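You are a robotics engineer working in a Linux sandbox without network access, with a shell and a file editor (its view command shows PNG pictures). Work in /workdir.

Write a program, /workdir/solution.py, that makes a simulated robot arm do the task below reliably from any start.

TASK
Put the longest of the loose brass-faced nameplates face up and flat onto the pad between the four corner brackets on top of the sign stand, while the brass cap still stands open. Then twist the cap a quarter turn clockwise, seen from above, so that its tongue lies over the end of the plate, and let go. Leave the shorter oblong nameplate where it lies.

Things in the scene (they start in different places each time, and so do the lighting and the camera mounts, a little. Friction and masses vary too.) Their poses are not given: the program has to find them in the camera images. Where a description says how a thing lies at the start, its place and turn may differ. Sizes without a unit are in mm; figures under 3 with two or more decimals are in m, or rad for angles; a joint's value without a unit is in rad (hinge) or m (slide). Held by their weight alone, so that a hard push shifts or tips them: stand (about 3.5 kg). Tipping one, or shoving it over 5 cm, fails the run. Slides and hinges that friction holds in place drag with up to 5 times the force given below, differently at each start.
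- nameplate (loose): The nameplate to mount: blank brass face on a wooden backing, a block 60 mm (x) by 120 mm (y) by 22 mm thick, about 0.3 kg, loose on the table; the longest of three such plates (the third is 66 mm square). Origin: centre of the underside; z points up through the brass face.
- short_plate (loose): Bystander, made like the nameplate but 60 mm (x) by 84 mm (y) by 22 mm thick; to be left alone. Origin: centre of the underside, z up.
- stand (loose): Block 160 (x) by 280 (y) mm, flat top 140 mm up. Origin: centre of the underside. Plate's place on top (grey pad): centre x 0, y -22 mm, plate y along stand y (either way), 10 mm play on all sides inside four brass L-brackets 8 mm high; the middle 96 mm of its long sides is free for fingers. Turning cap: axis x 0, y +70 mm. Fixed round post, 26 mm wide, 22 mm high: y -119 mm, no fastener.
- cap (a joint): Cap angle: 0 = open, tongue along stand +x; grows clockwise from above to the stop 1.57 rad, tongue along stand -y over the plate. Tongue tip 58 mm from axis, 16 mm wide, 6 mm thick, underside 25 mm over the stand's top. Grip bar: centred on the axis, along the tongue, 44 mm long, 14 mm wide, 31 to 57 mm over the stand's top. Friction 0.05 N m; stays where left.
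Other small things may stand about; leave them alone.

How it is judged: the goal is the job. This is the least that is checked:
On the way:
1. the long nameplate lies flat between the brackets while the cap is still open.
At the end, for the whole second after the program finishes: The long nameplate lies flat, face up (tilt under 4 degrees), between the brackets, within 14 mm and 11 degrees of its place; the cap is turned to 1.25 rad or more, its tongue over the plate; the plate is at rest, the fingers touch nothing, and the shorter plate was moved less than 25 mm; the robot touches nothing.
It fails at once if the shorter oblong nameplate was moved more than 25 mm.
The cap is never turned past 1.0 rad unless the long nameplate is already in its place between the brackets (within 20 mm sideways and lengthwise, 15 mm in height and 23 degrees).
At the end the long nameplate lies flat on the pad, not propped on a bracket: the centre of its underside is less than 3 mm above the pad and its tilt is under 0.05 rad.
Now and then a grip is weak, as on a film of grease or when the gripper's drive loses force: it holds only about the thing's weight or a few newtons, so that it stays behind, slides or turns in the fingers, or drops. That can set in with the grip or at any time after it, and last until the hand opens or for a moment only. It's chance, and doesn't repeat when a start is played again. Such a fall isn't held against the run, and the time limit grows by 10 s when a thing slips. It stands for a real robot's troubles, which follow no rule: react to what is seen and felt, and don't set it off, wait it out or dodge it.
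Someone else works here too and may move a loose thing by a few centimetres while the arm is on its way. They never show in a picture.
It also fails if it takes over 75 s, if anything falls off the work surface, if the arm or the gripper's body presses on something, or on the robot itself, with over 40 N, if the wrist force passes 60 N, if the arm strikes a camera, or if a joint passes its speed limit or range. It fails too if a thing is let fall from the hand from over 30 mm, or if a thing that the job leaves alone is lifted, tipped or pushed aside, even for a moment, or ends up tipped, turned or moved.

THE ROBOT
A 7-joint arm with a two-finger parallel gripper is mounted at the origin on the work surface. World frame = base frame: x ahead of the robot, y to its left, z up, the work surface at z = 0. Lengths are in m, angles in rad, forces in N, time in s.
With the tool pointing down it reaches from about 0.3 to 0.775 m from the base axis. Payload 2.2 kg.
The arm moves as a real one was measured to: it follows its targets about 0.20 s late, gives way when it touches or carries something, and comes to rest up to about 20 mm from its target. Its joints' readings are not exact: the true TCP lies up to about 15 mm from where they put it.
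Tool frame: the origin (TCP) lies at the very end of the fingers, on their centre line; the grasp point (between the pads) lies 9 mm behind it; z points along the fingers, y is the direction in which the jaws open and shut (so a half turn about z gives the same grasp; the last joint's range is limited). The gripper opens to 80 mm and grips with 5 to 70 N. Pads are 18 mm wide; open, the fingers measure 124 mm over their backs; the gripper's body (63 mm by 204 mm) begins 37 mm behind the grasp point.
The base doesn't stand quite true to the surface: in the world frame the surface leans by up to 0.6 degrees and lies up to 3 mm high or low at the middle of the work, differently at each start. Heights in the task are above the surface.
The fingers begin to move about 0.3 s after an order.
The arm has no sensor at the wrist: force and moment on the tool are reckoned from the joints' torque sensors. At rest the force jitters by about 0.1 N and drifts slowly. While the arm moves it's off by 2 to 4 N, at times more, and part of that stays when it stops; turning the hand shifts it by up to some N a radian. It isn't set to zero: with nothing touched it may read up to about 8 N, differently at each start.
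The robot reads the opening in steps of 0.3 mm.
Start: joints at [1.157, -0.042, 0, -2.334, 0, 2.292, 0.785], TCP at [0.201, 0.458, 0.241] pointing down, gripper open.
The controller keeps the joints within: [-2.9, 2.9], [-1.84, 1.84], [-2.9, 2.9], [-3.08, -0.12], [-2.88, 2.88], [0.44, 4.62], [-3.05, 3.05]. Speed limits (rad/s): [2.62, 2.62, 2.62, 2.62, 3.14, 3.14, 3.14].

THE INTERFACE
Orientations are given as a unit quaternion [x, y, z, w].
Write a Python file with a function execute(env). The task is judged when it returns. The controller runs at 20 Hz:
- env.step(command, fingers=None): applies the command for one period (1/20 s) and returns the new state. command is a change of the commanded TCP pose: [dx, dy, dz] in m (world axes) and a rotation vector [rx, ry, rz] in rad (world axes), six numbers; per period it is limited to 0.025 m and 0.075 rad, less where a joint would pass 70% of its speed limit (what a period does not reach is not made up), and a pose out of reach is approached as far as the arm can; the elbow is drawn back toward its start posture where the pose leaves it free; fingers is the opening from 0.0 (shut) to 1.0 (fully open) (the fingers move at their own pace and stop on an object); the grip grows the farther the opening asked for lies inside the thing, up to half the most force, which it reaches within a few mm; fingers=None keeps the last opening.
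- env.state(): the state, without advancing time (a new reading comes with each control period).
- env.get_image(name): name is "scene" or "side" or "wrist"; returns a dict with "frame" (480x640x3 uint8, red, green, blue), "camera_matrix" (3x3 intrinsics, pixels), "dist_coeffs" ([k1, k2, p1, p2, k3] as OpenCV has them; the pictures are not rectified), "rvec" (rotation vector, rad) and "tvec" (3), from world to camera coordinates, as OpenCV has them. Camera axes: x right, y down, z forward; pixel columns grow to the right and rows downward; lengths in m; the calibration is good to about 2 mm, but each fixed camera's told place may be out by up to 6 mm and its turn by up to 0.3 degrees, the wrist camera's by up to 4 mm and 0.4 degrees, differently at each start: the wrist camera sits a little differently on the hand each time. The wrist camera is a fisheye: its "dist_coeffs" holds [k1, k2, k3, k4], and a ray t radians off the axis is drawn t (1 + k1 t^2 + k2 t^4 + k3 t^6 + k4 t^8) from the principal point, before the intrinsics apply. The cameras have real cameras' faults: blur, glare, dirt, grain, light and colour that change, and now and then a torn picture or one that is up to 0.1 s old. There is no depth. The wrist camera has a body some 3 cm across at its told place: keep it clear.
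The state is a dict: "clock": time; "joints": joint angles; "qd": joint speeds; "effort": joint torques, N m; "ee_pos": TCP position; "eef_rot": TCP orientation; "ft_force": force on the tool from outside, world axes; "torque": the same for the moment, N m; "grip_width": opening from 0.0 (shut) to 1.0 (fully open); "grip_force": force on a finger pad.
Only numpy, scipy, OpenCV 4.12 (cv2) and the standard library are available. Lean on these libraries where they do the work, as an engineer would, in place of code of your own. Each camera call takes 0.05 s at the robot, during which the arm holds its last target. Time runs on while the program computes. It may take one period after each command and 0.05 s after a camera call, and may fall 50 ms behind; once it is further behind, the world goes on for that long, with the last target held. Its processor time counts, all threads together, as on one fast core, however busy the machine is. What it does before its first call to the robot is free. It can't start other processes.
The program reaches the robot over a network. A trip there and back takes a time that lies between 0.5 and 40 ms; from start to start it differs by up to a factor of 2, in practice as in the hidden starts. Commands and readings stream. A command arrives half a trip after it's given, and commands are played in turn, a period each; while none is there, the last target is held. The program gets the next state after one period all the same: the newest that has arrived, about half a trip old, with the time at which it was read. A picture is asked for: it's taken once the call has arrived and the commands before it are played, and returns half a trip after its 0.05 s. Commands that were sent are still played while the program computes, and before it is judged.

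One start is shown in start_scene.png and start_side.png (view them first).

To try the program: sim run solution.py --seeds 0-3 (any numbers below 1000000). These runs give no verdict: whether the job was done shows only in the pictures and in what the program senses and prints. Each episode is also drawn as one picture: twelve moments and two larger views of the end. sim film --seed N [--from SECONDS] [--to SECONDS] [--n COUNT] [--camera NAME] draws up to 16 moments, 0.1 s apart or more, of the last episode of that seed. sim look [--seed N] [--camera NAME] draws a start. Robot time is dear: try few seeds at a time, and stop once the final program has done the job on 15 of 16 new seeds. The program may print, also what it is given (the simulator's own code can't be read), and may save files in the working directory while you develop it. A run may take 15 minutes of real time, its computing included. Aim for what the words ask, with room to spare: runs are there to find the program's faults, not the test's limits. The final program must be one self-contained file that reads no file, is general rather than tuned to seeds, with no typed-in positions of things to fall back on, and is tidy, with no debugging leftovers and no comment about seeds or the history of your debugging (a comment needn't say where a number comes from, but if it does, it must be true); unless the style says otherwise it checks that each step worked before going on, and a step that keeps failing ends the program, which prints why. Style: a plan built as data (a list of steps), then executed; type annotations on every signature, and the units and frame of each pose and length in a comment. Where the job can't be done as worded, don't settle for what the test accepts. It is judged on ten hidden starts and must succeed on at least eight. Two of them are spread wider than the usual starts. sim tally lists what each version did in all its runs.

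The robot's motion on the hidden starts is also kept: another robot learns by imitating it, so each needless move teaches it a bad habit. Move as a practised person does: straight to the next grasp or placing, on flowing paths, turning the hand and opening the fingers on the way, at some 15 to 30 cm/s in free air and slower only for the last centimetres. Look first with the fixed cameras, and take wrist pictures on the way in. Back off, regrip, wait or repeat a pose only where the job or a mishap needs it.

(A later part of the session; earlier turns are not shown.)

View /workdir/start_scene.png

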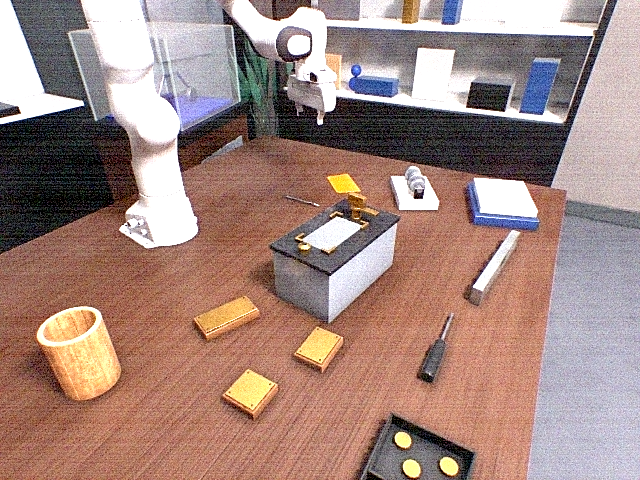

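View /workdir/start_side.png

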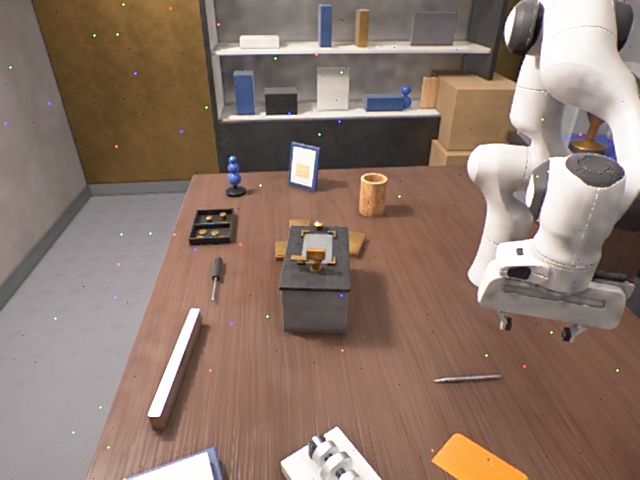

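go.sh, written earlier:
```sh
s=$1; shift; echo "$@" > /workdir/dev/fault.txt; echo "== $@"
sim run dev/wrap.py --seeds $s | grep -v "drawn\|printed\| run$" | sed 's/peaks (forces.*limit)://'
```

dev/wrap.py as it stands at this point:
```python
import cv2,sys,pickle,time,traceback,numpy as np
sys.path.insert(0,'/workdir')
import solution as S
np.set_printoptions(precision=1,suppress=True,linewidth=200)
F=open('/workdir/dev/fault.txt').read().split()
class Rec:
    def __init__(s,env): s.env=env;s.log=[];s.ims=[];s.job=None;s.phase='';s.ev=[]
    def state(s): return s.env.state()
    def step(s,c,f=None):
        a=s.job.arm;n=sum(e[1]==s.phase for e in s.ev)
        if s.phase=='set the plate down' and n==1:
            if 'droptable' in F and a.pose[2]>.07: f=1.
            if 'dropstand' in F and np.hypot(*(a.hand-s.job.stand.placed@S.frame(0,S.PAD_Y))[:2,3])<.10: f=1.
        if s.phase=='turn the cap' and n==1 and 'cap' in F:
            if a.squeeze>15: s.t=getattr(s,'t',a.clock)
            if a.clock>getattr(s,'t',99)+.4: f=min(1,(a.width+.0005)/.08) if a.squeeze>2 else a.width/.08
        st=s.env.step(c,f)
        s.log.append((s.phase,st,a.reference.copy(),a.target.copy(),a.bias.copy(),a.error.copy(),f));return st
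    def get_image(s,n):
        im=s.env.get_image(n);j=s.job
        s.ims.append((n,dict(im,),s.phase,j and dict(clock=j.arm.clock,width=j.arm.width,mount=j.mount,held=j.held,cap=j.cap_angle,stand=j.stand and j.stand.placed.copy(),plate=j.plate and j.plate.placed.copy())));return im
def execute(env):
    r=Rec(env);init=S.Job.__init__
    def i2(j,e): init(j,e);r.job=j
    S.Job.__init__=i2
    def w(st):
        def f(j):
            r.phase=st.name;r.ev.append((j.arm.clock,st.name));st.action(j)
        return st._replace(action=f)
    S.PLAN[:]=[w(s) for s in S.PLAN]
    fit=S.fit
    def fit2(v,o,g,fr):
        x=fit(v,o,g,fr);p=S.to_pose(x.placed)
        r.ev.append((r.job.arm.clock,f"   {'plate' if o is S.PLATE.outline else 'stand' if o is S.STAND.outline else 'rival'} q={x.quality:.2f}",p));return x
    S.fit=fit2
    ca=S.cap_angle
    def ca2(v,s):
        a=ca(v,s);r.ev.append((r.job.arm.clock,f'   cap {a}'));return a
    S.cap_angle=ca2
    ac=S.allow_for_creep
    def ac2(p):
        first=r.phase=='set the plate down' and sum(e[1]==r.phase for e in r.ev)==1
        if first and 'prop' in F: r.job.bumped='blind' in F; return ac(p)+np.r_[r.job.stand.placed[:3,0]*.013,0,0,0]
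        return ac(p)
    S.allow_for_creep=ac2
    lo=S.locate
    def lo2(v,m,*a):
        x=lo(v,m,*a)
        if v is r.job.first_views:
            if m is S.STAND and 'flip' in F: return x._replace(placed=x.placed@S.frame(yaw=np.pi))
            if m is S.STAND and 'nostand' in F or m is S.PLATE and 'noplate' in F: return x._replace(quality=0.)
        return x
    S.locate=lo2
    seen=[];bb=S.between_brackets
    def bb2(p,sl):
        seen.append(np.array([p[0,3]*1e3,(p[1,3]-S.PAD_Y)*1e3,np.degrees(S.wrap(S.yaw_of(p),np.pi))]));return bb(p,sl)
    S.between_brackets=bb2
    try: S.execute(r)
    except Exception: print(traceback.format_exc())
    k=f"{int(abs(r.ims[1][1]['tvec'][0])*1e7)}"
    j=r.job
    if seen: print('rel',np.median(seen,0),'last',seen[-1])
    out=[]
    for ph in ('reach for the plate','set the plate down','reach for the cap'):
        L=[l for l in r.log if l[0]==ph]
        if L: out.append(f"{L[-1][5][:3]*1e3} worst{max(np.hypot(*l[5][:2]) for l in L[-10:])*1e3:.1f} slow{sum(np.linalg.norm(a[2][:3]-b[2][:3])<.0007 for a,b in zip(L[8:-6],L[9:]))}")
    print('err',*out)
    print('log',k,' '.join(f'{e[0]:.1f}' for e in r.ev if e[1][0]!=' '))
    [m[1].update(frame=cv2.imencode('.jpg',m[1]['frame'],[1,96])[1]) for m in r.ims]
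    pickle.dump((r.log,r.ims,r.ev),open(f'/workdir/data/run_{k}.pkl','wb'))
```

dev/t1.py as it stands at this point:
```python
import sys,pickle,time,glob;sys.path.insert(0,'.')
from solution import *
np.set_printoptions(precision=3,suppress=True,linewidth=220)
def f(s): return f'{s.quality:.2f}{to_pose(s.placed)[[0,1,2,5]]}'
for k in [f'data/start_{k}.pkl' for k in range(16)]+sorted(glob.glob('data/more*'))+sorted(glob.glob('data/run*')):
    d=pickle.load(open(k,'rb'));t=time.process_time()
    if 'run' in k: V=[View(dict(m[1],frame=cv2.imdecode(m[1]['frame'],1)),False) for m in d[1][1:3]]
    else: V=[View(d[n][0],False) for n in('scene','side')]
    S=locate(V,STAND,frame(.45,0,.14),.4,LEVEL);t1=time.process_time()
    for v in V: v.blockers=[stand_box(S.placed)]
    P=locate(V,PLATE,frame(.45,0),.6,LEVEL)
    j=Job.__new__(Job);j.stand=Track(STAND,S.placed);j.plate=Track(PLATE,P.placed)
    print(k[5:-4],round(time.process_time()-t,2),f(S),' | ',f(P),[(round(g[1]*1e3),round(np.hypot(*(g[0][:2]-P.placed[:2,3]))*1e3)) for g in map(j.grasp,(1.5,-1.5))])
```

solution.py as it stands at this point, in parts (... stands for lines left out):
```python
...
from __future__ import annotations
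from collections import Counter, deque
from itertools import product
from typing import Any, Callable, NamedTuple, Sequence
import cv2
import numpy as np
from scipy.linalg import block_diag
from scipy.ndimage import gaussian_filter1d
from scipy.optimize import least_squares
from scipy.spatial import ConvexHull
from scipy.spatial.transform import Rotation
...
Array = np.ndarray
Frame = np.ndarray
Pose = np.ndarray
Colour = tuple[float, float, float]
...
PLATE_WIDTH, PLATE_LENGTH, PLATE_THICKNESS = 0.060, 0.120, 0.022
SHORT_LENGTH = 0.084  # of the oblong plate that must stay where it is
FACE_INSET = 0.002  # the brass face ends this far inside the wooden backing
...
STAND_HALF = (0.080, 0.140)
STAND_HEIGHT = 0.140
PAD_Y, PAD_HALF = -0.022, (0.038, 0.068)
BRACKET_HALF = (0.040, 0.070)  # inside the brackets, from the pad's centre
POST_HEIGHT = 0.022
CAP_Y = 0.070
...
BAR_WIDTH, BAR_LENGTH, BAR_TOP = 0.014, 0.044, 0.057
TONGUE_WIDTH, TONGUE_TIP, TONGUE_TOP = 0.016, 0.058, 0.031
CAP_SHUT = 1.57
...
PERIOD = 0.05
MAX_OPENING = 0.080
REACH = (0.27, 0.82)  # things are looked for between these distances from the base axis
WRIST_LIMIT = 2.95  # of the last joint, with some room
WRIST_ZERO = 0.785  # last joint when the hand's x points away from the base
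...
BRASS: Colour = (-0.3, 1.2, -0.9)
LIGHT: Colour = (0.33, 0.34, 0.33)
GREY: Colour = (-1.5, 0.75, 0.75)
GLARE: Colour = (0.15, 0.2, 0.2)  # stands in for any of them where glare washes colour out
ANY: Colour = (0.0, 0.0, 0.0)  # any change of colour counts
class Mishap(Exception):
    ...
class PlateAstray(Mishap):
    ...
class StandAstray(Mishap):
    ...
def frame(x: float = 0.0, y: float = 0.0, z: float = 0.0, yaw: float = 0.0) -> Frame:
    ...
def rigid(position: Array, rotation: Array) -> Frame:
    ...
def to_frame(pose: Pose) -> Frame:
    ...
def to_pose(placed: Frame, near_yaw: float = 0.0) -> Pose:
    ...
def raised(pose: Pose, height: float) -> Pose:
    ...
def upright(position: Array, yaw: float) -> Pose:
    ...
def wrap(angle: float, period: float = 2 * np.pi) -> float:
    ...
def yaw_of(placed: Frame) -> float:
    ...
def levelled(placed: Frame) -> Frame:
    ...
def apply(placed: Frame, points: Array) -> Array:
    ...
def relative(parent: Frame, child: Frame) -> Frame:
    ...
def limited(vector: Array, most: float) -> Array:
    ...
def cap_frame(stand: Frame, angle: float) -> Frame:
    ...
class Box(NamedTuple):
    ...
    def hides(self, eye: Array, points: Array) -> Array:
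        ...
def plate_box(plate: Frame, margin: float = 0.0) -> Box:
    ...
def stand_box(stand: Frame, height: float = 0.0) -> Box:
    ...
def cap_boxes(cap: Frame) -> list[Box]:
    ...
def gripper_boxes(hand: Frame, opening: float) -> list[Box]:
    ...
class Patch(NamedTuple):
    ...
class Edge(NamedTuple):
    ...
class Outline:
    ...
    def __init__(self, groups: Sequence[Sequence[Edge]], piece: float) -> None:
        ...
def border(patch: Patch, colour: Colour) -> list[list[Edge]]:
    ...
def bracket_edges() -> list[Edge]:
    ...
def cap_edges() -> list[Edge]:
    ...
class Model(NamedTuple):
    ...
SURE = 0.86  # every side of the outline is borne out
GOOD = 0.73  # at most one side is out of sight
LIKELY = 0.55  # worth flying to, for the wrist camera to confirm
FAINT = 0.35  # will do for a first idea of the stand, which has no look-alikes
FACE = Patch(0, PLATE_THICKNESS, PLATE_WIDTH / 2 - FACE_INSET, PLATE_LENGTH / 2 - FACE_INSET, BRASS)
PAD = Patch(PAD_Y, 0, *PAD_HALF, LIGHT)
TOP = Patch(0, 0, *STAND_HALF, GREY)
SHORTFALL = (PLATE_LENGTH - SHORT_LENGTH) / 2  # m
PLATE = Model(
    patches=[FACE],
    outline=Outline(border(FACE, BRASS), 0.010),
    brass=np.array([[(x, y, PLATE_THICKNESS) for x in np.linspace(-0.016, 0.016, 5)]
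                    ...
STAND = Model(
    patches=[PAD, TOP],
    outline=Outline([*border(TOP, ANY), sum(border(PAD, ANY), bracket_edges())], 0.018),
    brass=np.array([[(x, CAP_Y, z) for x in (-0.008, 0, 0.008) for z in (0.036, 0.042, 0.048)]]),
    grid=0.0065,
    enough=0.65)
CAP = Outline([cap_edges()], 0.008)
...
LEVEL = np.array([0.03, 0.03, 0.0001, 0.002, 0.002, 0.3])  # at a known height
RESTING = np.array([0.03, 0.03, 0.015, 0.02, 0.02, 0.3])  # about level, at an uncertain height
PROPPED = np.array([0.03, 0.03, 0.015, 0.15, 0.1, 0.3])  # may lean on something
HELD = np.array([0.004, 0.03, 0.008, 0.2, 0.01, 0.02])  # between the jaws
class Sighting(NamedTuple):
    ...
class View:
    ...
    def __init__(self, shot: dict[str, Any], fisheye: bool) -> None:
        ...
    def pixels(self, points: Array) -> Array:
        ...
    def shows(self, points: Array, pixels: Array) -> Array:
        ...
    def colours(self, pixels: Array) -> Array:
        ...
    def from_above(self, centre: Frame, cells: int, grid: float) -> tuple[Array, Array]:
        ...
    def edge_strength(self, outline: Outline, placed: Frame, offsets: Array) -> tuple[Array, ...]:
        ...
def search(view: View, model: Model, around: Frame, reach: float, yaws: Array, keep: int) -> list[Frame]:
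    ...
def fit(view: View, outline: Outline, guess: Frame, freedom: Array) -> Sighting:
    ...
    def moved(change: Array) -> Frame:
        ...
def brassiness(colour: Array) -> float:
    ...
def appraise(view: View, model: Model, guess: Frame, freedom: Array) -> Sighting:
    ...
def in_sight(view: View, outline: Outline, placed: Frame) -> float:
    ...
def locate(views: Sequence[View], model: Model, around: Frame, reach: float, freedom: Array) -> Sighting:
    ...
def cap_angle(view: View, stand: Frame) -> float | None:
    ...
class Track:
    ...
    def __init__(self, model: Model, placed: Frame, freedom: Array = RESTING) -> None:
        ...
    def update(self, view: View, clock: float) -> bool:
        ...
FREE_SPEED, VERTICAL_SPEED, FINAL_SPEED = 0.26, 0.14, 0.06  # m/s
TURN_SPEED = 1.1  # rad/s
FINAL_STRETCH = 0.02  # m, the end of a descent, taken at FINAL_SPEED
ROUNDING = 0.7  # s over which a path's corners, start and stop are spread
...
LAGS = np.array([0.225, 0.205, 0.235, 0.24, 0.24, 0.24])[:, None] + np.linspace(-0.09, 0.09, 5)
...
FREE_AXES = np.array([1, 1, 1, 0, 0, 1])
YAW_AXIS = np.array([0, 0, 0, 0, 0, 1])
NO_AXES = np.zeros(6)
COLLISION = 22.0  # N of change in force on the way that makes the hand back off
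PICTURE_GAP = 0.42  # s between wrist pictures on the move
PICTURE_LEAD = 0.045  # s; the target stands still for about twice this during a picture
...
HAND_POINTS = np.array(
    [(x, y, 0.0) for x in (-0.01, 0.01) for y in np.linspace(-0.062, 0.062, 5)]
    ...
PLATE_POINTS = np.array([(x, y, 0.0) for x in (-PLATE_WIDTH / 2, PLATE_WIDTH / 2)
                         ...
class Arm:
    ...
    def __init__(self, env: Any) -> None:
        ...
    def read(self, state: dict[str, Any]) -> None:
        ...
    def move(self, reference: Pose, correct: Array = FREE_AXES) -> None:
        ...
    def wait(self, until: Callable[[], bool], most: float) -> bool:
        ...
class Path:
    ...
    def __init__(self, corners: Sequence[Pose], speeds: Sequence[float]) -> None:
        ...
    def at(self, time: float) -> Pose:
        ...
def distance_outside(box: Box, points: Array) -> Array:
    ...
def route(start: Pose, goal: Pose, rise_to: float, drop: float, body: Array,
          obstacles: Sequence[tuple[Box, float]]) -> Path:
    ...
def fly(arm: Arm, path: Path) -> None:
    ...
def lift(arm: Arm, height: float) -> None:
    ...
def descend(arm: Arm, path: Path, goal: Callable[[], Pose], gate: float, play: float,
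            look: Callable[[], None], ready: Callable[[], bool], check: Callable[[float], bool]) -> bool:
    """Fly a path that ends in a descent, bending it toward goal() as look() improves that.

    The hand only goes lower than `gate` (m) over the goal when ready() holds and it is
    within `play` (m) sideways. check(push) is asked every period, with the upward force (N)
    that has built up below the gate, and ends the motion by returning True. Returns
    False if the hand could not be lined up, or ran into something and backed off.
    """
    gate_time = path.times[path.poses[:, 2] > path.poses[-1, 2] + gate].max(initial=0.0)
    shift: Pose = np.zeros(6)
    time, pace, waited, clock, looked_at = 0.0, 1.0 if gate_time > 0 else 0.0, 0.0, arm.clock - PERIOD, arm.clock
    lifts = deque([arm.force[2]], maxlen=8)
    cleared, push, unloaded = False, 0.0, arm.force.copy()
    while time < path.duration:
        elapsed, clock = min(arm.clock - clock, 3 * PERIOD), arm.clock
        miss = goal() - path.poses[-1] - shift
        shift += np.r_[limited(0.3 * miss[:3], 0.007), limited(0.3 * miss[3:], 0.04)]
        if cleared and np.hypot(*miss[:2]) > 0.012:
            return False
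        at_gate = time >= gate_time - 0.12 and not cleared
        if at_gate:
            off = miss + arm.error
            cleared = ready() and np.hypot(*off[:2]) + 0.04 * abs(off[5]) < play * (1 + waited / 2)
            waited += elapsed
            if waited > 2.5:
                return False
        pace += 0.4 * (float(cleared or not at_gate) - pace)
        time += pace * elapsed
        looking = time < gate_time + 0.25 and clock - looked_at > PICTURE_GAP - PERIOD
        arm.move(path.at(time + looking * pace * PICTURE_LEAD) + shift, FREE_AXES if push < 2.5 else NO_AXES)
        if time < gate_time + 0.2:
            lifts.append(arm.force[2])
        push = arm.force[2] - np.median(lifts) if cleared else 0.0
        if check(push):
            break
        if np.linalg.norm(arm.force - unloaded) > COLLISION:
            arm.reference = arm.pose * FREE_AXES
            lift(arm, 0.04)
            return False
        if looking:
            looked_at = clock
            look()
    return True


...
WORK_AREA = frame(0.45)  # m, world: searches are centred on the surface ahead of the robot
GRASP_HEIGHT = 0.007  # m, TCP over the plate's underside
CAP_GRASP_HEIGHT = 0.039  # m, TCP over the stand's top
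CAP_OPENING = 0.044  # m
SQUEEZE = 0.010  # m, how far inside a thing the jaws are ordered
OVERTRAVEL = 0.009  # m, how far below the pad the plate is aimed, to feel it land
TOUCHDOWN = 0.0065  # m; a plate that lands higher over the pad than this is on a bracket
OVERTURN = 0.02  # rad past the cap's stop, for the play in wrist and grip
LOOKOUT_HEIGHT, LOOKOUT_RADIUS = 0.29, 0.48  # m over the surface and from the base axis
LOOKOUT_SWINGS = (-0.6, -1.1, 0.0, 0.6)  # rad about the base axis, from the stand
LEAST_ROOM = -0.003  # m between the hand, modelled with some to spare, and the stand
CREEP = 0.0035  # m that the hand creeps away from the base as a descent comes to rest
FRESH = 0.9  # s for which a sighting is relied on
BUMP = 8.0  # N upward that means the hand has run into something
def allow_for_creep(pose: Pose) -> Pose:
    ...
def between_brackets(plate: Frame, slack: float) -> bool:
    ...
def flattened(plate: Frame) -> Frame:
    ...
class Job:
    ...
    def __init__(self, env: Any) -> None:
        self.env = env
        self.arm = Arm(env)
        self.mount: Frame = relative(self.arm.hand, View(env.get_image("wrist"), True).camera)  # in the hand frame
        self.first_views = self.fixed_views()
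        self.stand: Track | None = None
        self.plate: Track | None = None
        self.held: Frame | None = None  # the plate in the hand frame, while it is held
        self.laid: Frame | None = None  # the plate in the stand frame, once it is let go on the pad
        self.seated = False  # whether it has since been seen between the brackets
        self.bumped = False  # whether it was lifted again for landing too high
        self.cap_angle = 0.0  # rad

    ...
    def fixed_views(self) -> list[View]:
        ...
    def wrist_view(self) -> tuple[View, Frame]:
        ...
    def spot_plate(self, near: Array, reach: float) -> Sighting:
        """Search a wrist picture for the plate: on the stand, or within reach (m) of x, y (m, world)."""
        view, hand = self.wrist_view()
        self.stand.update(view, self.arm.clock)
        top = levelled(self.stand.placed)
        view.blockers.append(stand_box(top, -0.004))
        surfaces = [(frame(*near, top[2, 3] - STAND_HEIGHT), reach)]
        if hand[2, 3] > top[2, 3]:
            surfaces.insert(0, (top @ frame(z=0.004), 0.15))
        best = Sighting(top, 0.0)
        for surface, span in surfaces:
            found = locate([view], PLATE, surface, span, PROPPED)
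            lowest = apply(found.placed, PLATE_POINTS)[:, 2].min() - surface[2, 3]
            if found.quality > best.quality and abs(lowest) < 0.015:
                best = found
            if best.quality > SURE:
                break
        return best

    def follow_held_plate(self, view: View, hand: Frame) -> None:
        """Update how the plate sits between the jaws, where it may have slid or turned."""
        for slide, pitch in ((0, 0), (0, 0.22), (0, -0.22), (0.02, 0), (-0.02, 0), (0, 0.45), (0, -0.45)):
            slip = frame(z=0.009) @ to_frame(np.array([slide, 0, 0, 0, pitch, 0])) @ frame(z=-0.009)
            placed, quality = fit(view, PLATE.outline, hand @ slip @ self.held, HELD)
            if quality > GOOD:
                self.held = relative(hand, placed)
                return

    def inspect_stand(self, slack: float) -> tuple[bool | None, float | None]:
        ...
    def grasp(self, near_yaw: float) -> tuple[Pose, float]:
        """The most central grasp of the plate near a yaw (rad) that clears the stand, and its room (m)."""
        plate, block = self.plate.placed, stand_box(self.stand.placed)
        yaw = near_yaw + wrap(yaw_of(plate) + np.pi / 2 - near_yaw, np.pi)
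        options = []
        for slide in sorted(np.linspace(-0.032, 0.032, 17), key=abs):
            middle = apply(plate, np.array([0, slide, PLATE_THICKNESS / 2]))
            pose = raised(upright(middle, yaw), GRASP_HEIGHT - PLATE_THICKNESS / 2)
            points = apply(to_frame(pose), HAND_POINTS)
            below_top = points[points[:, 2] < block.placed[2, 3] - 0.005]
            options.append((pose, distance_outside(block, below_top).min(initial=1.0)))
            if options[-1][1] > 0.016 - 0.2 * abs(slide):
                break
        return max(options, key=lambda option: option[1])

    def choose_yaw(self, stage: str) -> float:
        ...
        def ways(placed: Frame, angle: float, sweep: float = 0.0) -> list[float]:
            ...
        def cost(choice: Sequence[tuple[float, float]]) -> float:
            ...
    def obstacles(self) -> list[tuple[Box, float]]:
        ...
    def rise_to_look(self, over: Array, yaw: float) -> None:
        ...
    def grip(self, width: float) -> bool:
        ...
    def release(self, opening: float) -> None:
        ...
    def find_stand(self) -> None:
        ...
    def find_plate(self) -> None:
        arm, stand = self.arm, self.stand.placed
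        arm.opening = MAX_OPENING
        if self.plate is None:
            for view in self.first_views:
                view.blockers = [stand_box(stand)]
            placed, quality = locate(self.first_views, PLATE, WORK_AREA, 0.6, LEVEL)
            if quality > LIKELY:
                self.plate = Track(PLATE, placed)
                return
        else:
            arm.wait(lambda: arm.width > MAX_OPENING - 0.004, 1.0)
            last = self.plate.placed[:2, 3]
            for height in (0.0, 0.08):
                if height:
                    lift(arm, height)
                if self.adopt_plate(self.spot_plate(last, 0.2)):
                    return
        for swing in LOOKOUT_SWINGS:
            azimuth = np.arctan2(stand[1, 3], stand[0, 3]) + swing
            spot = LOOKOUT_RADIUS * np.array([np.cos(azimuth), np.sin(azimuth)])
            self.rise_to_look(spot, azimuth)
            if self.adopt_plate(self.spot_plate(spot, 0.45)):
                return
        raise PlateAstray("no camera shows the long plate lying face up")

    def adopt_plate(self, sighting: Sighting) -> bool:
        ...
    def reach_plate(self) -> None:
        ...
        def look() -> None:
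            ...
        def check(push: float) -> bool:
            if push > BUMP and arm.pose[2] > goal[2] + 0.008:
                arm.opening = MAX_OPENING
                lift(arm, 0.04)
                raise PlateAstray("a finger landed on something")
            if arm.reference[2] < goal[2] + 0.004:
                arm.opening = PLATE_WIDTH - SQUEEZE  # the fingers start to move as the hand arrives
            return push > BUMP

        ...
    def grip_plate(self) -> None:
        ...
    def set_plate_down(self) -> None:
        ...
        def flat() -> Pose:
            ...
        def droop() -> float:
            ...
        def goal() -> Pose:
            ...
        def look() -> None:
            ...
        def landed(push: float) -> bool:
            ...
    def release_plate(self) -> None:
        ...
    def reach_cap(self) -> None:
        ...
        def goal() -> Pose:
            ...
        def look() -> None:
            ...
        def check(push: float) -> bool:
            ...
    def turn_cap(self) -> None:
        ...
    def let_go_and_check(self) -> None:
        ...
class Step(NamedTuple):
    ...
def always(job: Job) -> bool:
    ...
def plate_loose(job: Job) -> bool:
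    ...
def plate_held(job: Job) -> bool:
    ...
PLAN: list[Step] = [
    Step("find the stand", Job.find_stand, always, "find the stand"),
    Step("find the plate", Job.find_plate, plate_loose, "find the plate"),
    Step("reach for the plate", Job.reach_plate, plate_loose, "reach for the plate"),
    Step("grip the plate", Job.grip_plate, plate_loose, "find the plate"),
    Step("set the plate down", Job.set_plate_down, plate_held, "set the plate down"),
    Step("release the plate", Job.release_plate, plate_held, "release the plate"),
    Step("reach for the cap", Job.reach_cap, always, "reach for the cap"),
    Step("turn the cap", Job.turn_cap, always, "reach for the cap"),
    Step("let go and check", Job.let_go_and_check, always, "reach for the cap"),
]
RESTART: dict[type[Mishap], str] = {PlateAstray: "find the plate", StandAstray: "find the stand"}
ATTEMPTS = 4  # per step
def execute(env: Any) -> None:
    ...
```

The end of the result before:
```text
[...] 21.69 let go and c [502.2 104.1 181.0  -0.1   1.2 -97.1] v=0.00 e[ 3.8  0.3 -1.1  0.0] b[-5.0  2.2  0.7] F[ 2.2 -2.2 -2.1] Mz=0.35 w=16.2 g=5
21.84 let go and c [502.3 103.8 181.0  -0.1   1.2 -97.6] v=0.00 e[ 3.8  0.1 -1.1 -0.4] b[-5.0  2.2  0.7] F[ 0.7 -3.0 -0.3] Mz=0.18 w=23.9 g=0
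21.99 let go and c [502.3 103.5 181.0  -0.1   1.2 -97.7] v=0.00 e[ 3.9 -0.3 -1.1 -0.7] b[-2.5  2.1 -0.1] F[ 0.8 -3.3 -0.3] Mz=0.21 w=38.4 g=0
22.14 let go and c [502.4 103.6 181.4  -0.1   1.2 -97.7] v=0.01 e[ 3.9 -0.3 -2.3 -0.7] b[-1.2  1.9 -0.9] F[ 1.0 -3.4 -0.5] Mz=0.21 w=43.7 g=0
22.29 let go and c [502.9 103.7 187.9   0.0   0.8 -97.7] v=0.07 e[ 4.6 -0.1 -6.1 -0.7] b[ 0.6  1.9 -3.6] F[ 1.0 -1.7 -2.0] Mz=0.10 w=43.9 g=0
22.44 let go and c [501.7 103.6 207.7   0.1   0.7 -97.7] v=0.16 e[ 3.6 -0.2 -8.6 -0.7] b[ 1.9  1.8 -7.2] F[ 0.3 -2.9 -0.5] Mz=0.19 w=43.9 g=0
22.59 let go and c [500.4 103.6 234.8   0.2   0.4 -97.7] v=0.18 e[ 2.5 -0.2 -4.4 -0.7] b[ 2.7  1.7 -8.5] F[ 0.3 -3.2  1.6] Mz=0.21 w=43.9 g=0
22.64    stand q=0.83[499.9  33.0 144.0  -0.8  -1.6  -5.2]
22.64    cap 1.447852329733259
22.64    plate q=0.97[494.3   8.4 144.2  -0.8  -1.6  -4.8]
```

```bash
cd /workdir && python3 - <<'E'
s=open('solution.py').read()
def rep(a,b,n=1):
    global s
    assert s.count(a)==n,(a,s.count(a))
    s=s.replace(a,b)
def between(a,b,new):
    global s
    i=s.index(a);j=s.index(b,i);s=s[:i]+new+s[j:]
rep('''    shift: Pose = np.zeros(6)
''','''    settle = 0.7 if np.hypot(*(path.poses[-1] - path.poses[0])[:2]) < 0.06 else 0.0  # s; a short hop overshoots
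    shift: Pose = np.zeros(6)
''')
rep('cleared = ready() and np.hypot','cleared = waited >= settle and ready() and np.hypot')
between('        surfaces = [(frame(*near','    def follow_held','''        best = Sighting(top, 0.0)
        if hand[2, 3] > top[2, 3]:
            found = locate([view], PLATE, top @ frame(z=0.004), 0.15, PROPPED)
            on_stand = relative(top, found.placed)
            lowest = apply(on_stand, PLATE_POINTS)[:, 2].min()
            if abs(lowest) < 0.018 and (abs(on_stand[:2, 3]) < STAND_HALF).all():
                best = found
        if best.quality < SURE:
            surface = frame(*near, top[2, 3] - STAND_HEIGHT)
            found = locate([view], PLATE, surface, reach, PROPPED)
            lowest = apply(relative(surface, found.placed), PLATE_POINTS)[:, 2].min()
            if abs(lowest) < 0.03 and found.quality > best.quality:
                best = found
        return best

''')
rep('''        self.cap_angle = 0.0  # rad
''','''        self.grip_at = 0.0  # m from the plate's middle toward world +y, where the fingers are best put
        self.cap_angle = 0.0  # rad
''')
rep('''        """The most central grasp of the plate near a yaw (rad) that clears the stand, and its room (m)."""''',
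'''        """The grasp near a yaw (rad) that is closest to grip_at and clears the stand, and its room (m)."""''')
rep('''key=abs):
            middle''','''key=lambda y: abs(y * np.sign(plate[1, 1]) - self.grip_at)):
            middle''')
rep('''                arm.opening = MAX_OPENING
                lift(arm, 0.04)
''','''                arm.opening, self.grip_at = MAX_OPENING, -0.024 if self.grip_at > 0 else 0.024
                lift(arm, 0.04)
''')
open('solution.py','w').write(s)
w=open('dev/wrap.py').read()
w=w.replace("""            if 'droptable' in F and a.pose[2]>.07: f=1.
            if 'dropstand' in F and np.hypot(*(a.hand-s.job.stand.placed@S.frame(0,S.PAD_Y))[:2,3])<.10: f=1.
""","""            if 'droptable' in F and a.pose[2]>.03 or 'dropstand' in F and np.hypot(*(a.hand-s.job.stand.placed@S.frame(0,S.PAD_Y))[:2,3])<.10: s.td=getattr(s,'td',a.clock)
            if 0<=a.clock-getattr(s,'td',99)<.2: f=.8
""").replace("f=min(1,(a.width+.0005)/.08) if a.squeeze>2 else a.width/.08","f=.03/.08")
open('dev/wrap.py','w').write(w)
E
sed -i 's/j=Job.__new__(Job);/j=Job.__new__(Job);j.grip_at=0;/' dev/t1.py
sh dev/go.sh 27 dropstand; sh dev/go.sh 28 prop cap; sh dev/go.sh 29 droptable
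```

```text
== dropstand
seed 27: ran (22.37 s, 0.22 s of it while the program computed)
   {'wrist_N': 14.8, 'joint_speed': 0.47}; upsets: ['nameplate was moved 32 mm at 2.9 s']
    7.6 s, set the plate down: the plate slipped out of the jaws
    Done at 21.0 s: plate between the brackets, cap at 1.56 rad.
    rel [-4.6 -1.8  0.6] last [-4.7 -1.7  0.6]
    err [ 2.  -0.1 -1.2] worst3.1 slow12 [-3.  -0.3  3.4] worst4.3 slow9 [ 0.6  0.1 -0.8] worst3.6 slow7
    log 4091289 0.0 0.0 0.0 4.7 5.0 7.6 9.1 11.3 11.6 13.7 14.1 17.3 19.7
== prop cap
seed 28: ran (25.04 s, 0.23 s of it while the program computed)
   {'wrist_N': 15.83, 'joint_speed': 0.51}
    10.5 s, set the plate down: the plate came down on something beside the pad
    18.2 s, let go and check: the cap stands at only 0.49 rad
    Done at 23.6 s: plate between the brackets, cap at 1.56 rad.
    rel [-0.9 -1.2 -0. ] last [-0.4 -0.9 -0. ]
    err [ 3.6 -0.1 -0.6] worst5.7 slow1 [0.2 0.8 0.6] worst6.3 slow20 [2.2 1.1 1.4] worst2.5 slow15
    log 4270999 0.0 0.0 0.0 5.3 5.7 10.5 12.6 13.0 16.1 17.3 18.2 20.4 22.4
== droptable
seed 29: ran (42.41 s, 1.07 s of it while the program computed)
   {'wrist_N': 35.84, 'joint_speed': 0.4}
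    6.6 s, set the plate down: the plate slipped out of the jaws
    11.1 s, reach for the plate: could not line up over the plate
    18.6 s, reach for the plate: could not line up over the plate
    30.6 s, set the plate down: could not line up over the pad
    Done at 40.9 s: plate between the brackets, cap at 1.57 rad.
    rel [-0.9 -1.1  0. ] last [-1.  -1.1 -0.1]
    err [ 2.1 -3.4 -0.2] worst5.9 slow37 [0.4 0.2 3.8] worst2.4 slow41 [2.8 0.1 0.2] worst2.8 slow7
    log 4178595 0.0 0.0 0.0 4.9 5.3 6.6 7.2 11.1 16.6 18.6 22.8 25.8 26.2 30.6 31.6 33.7 34.1 37.3 39.7
```

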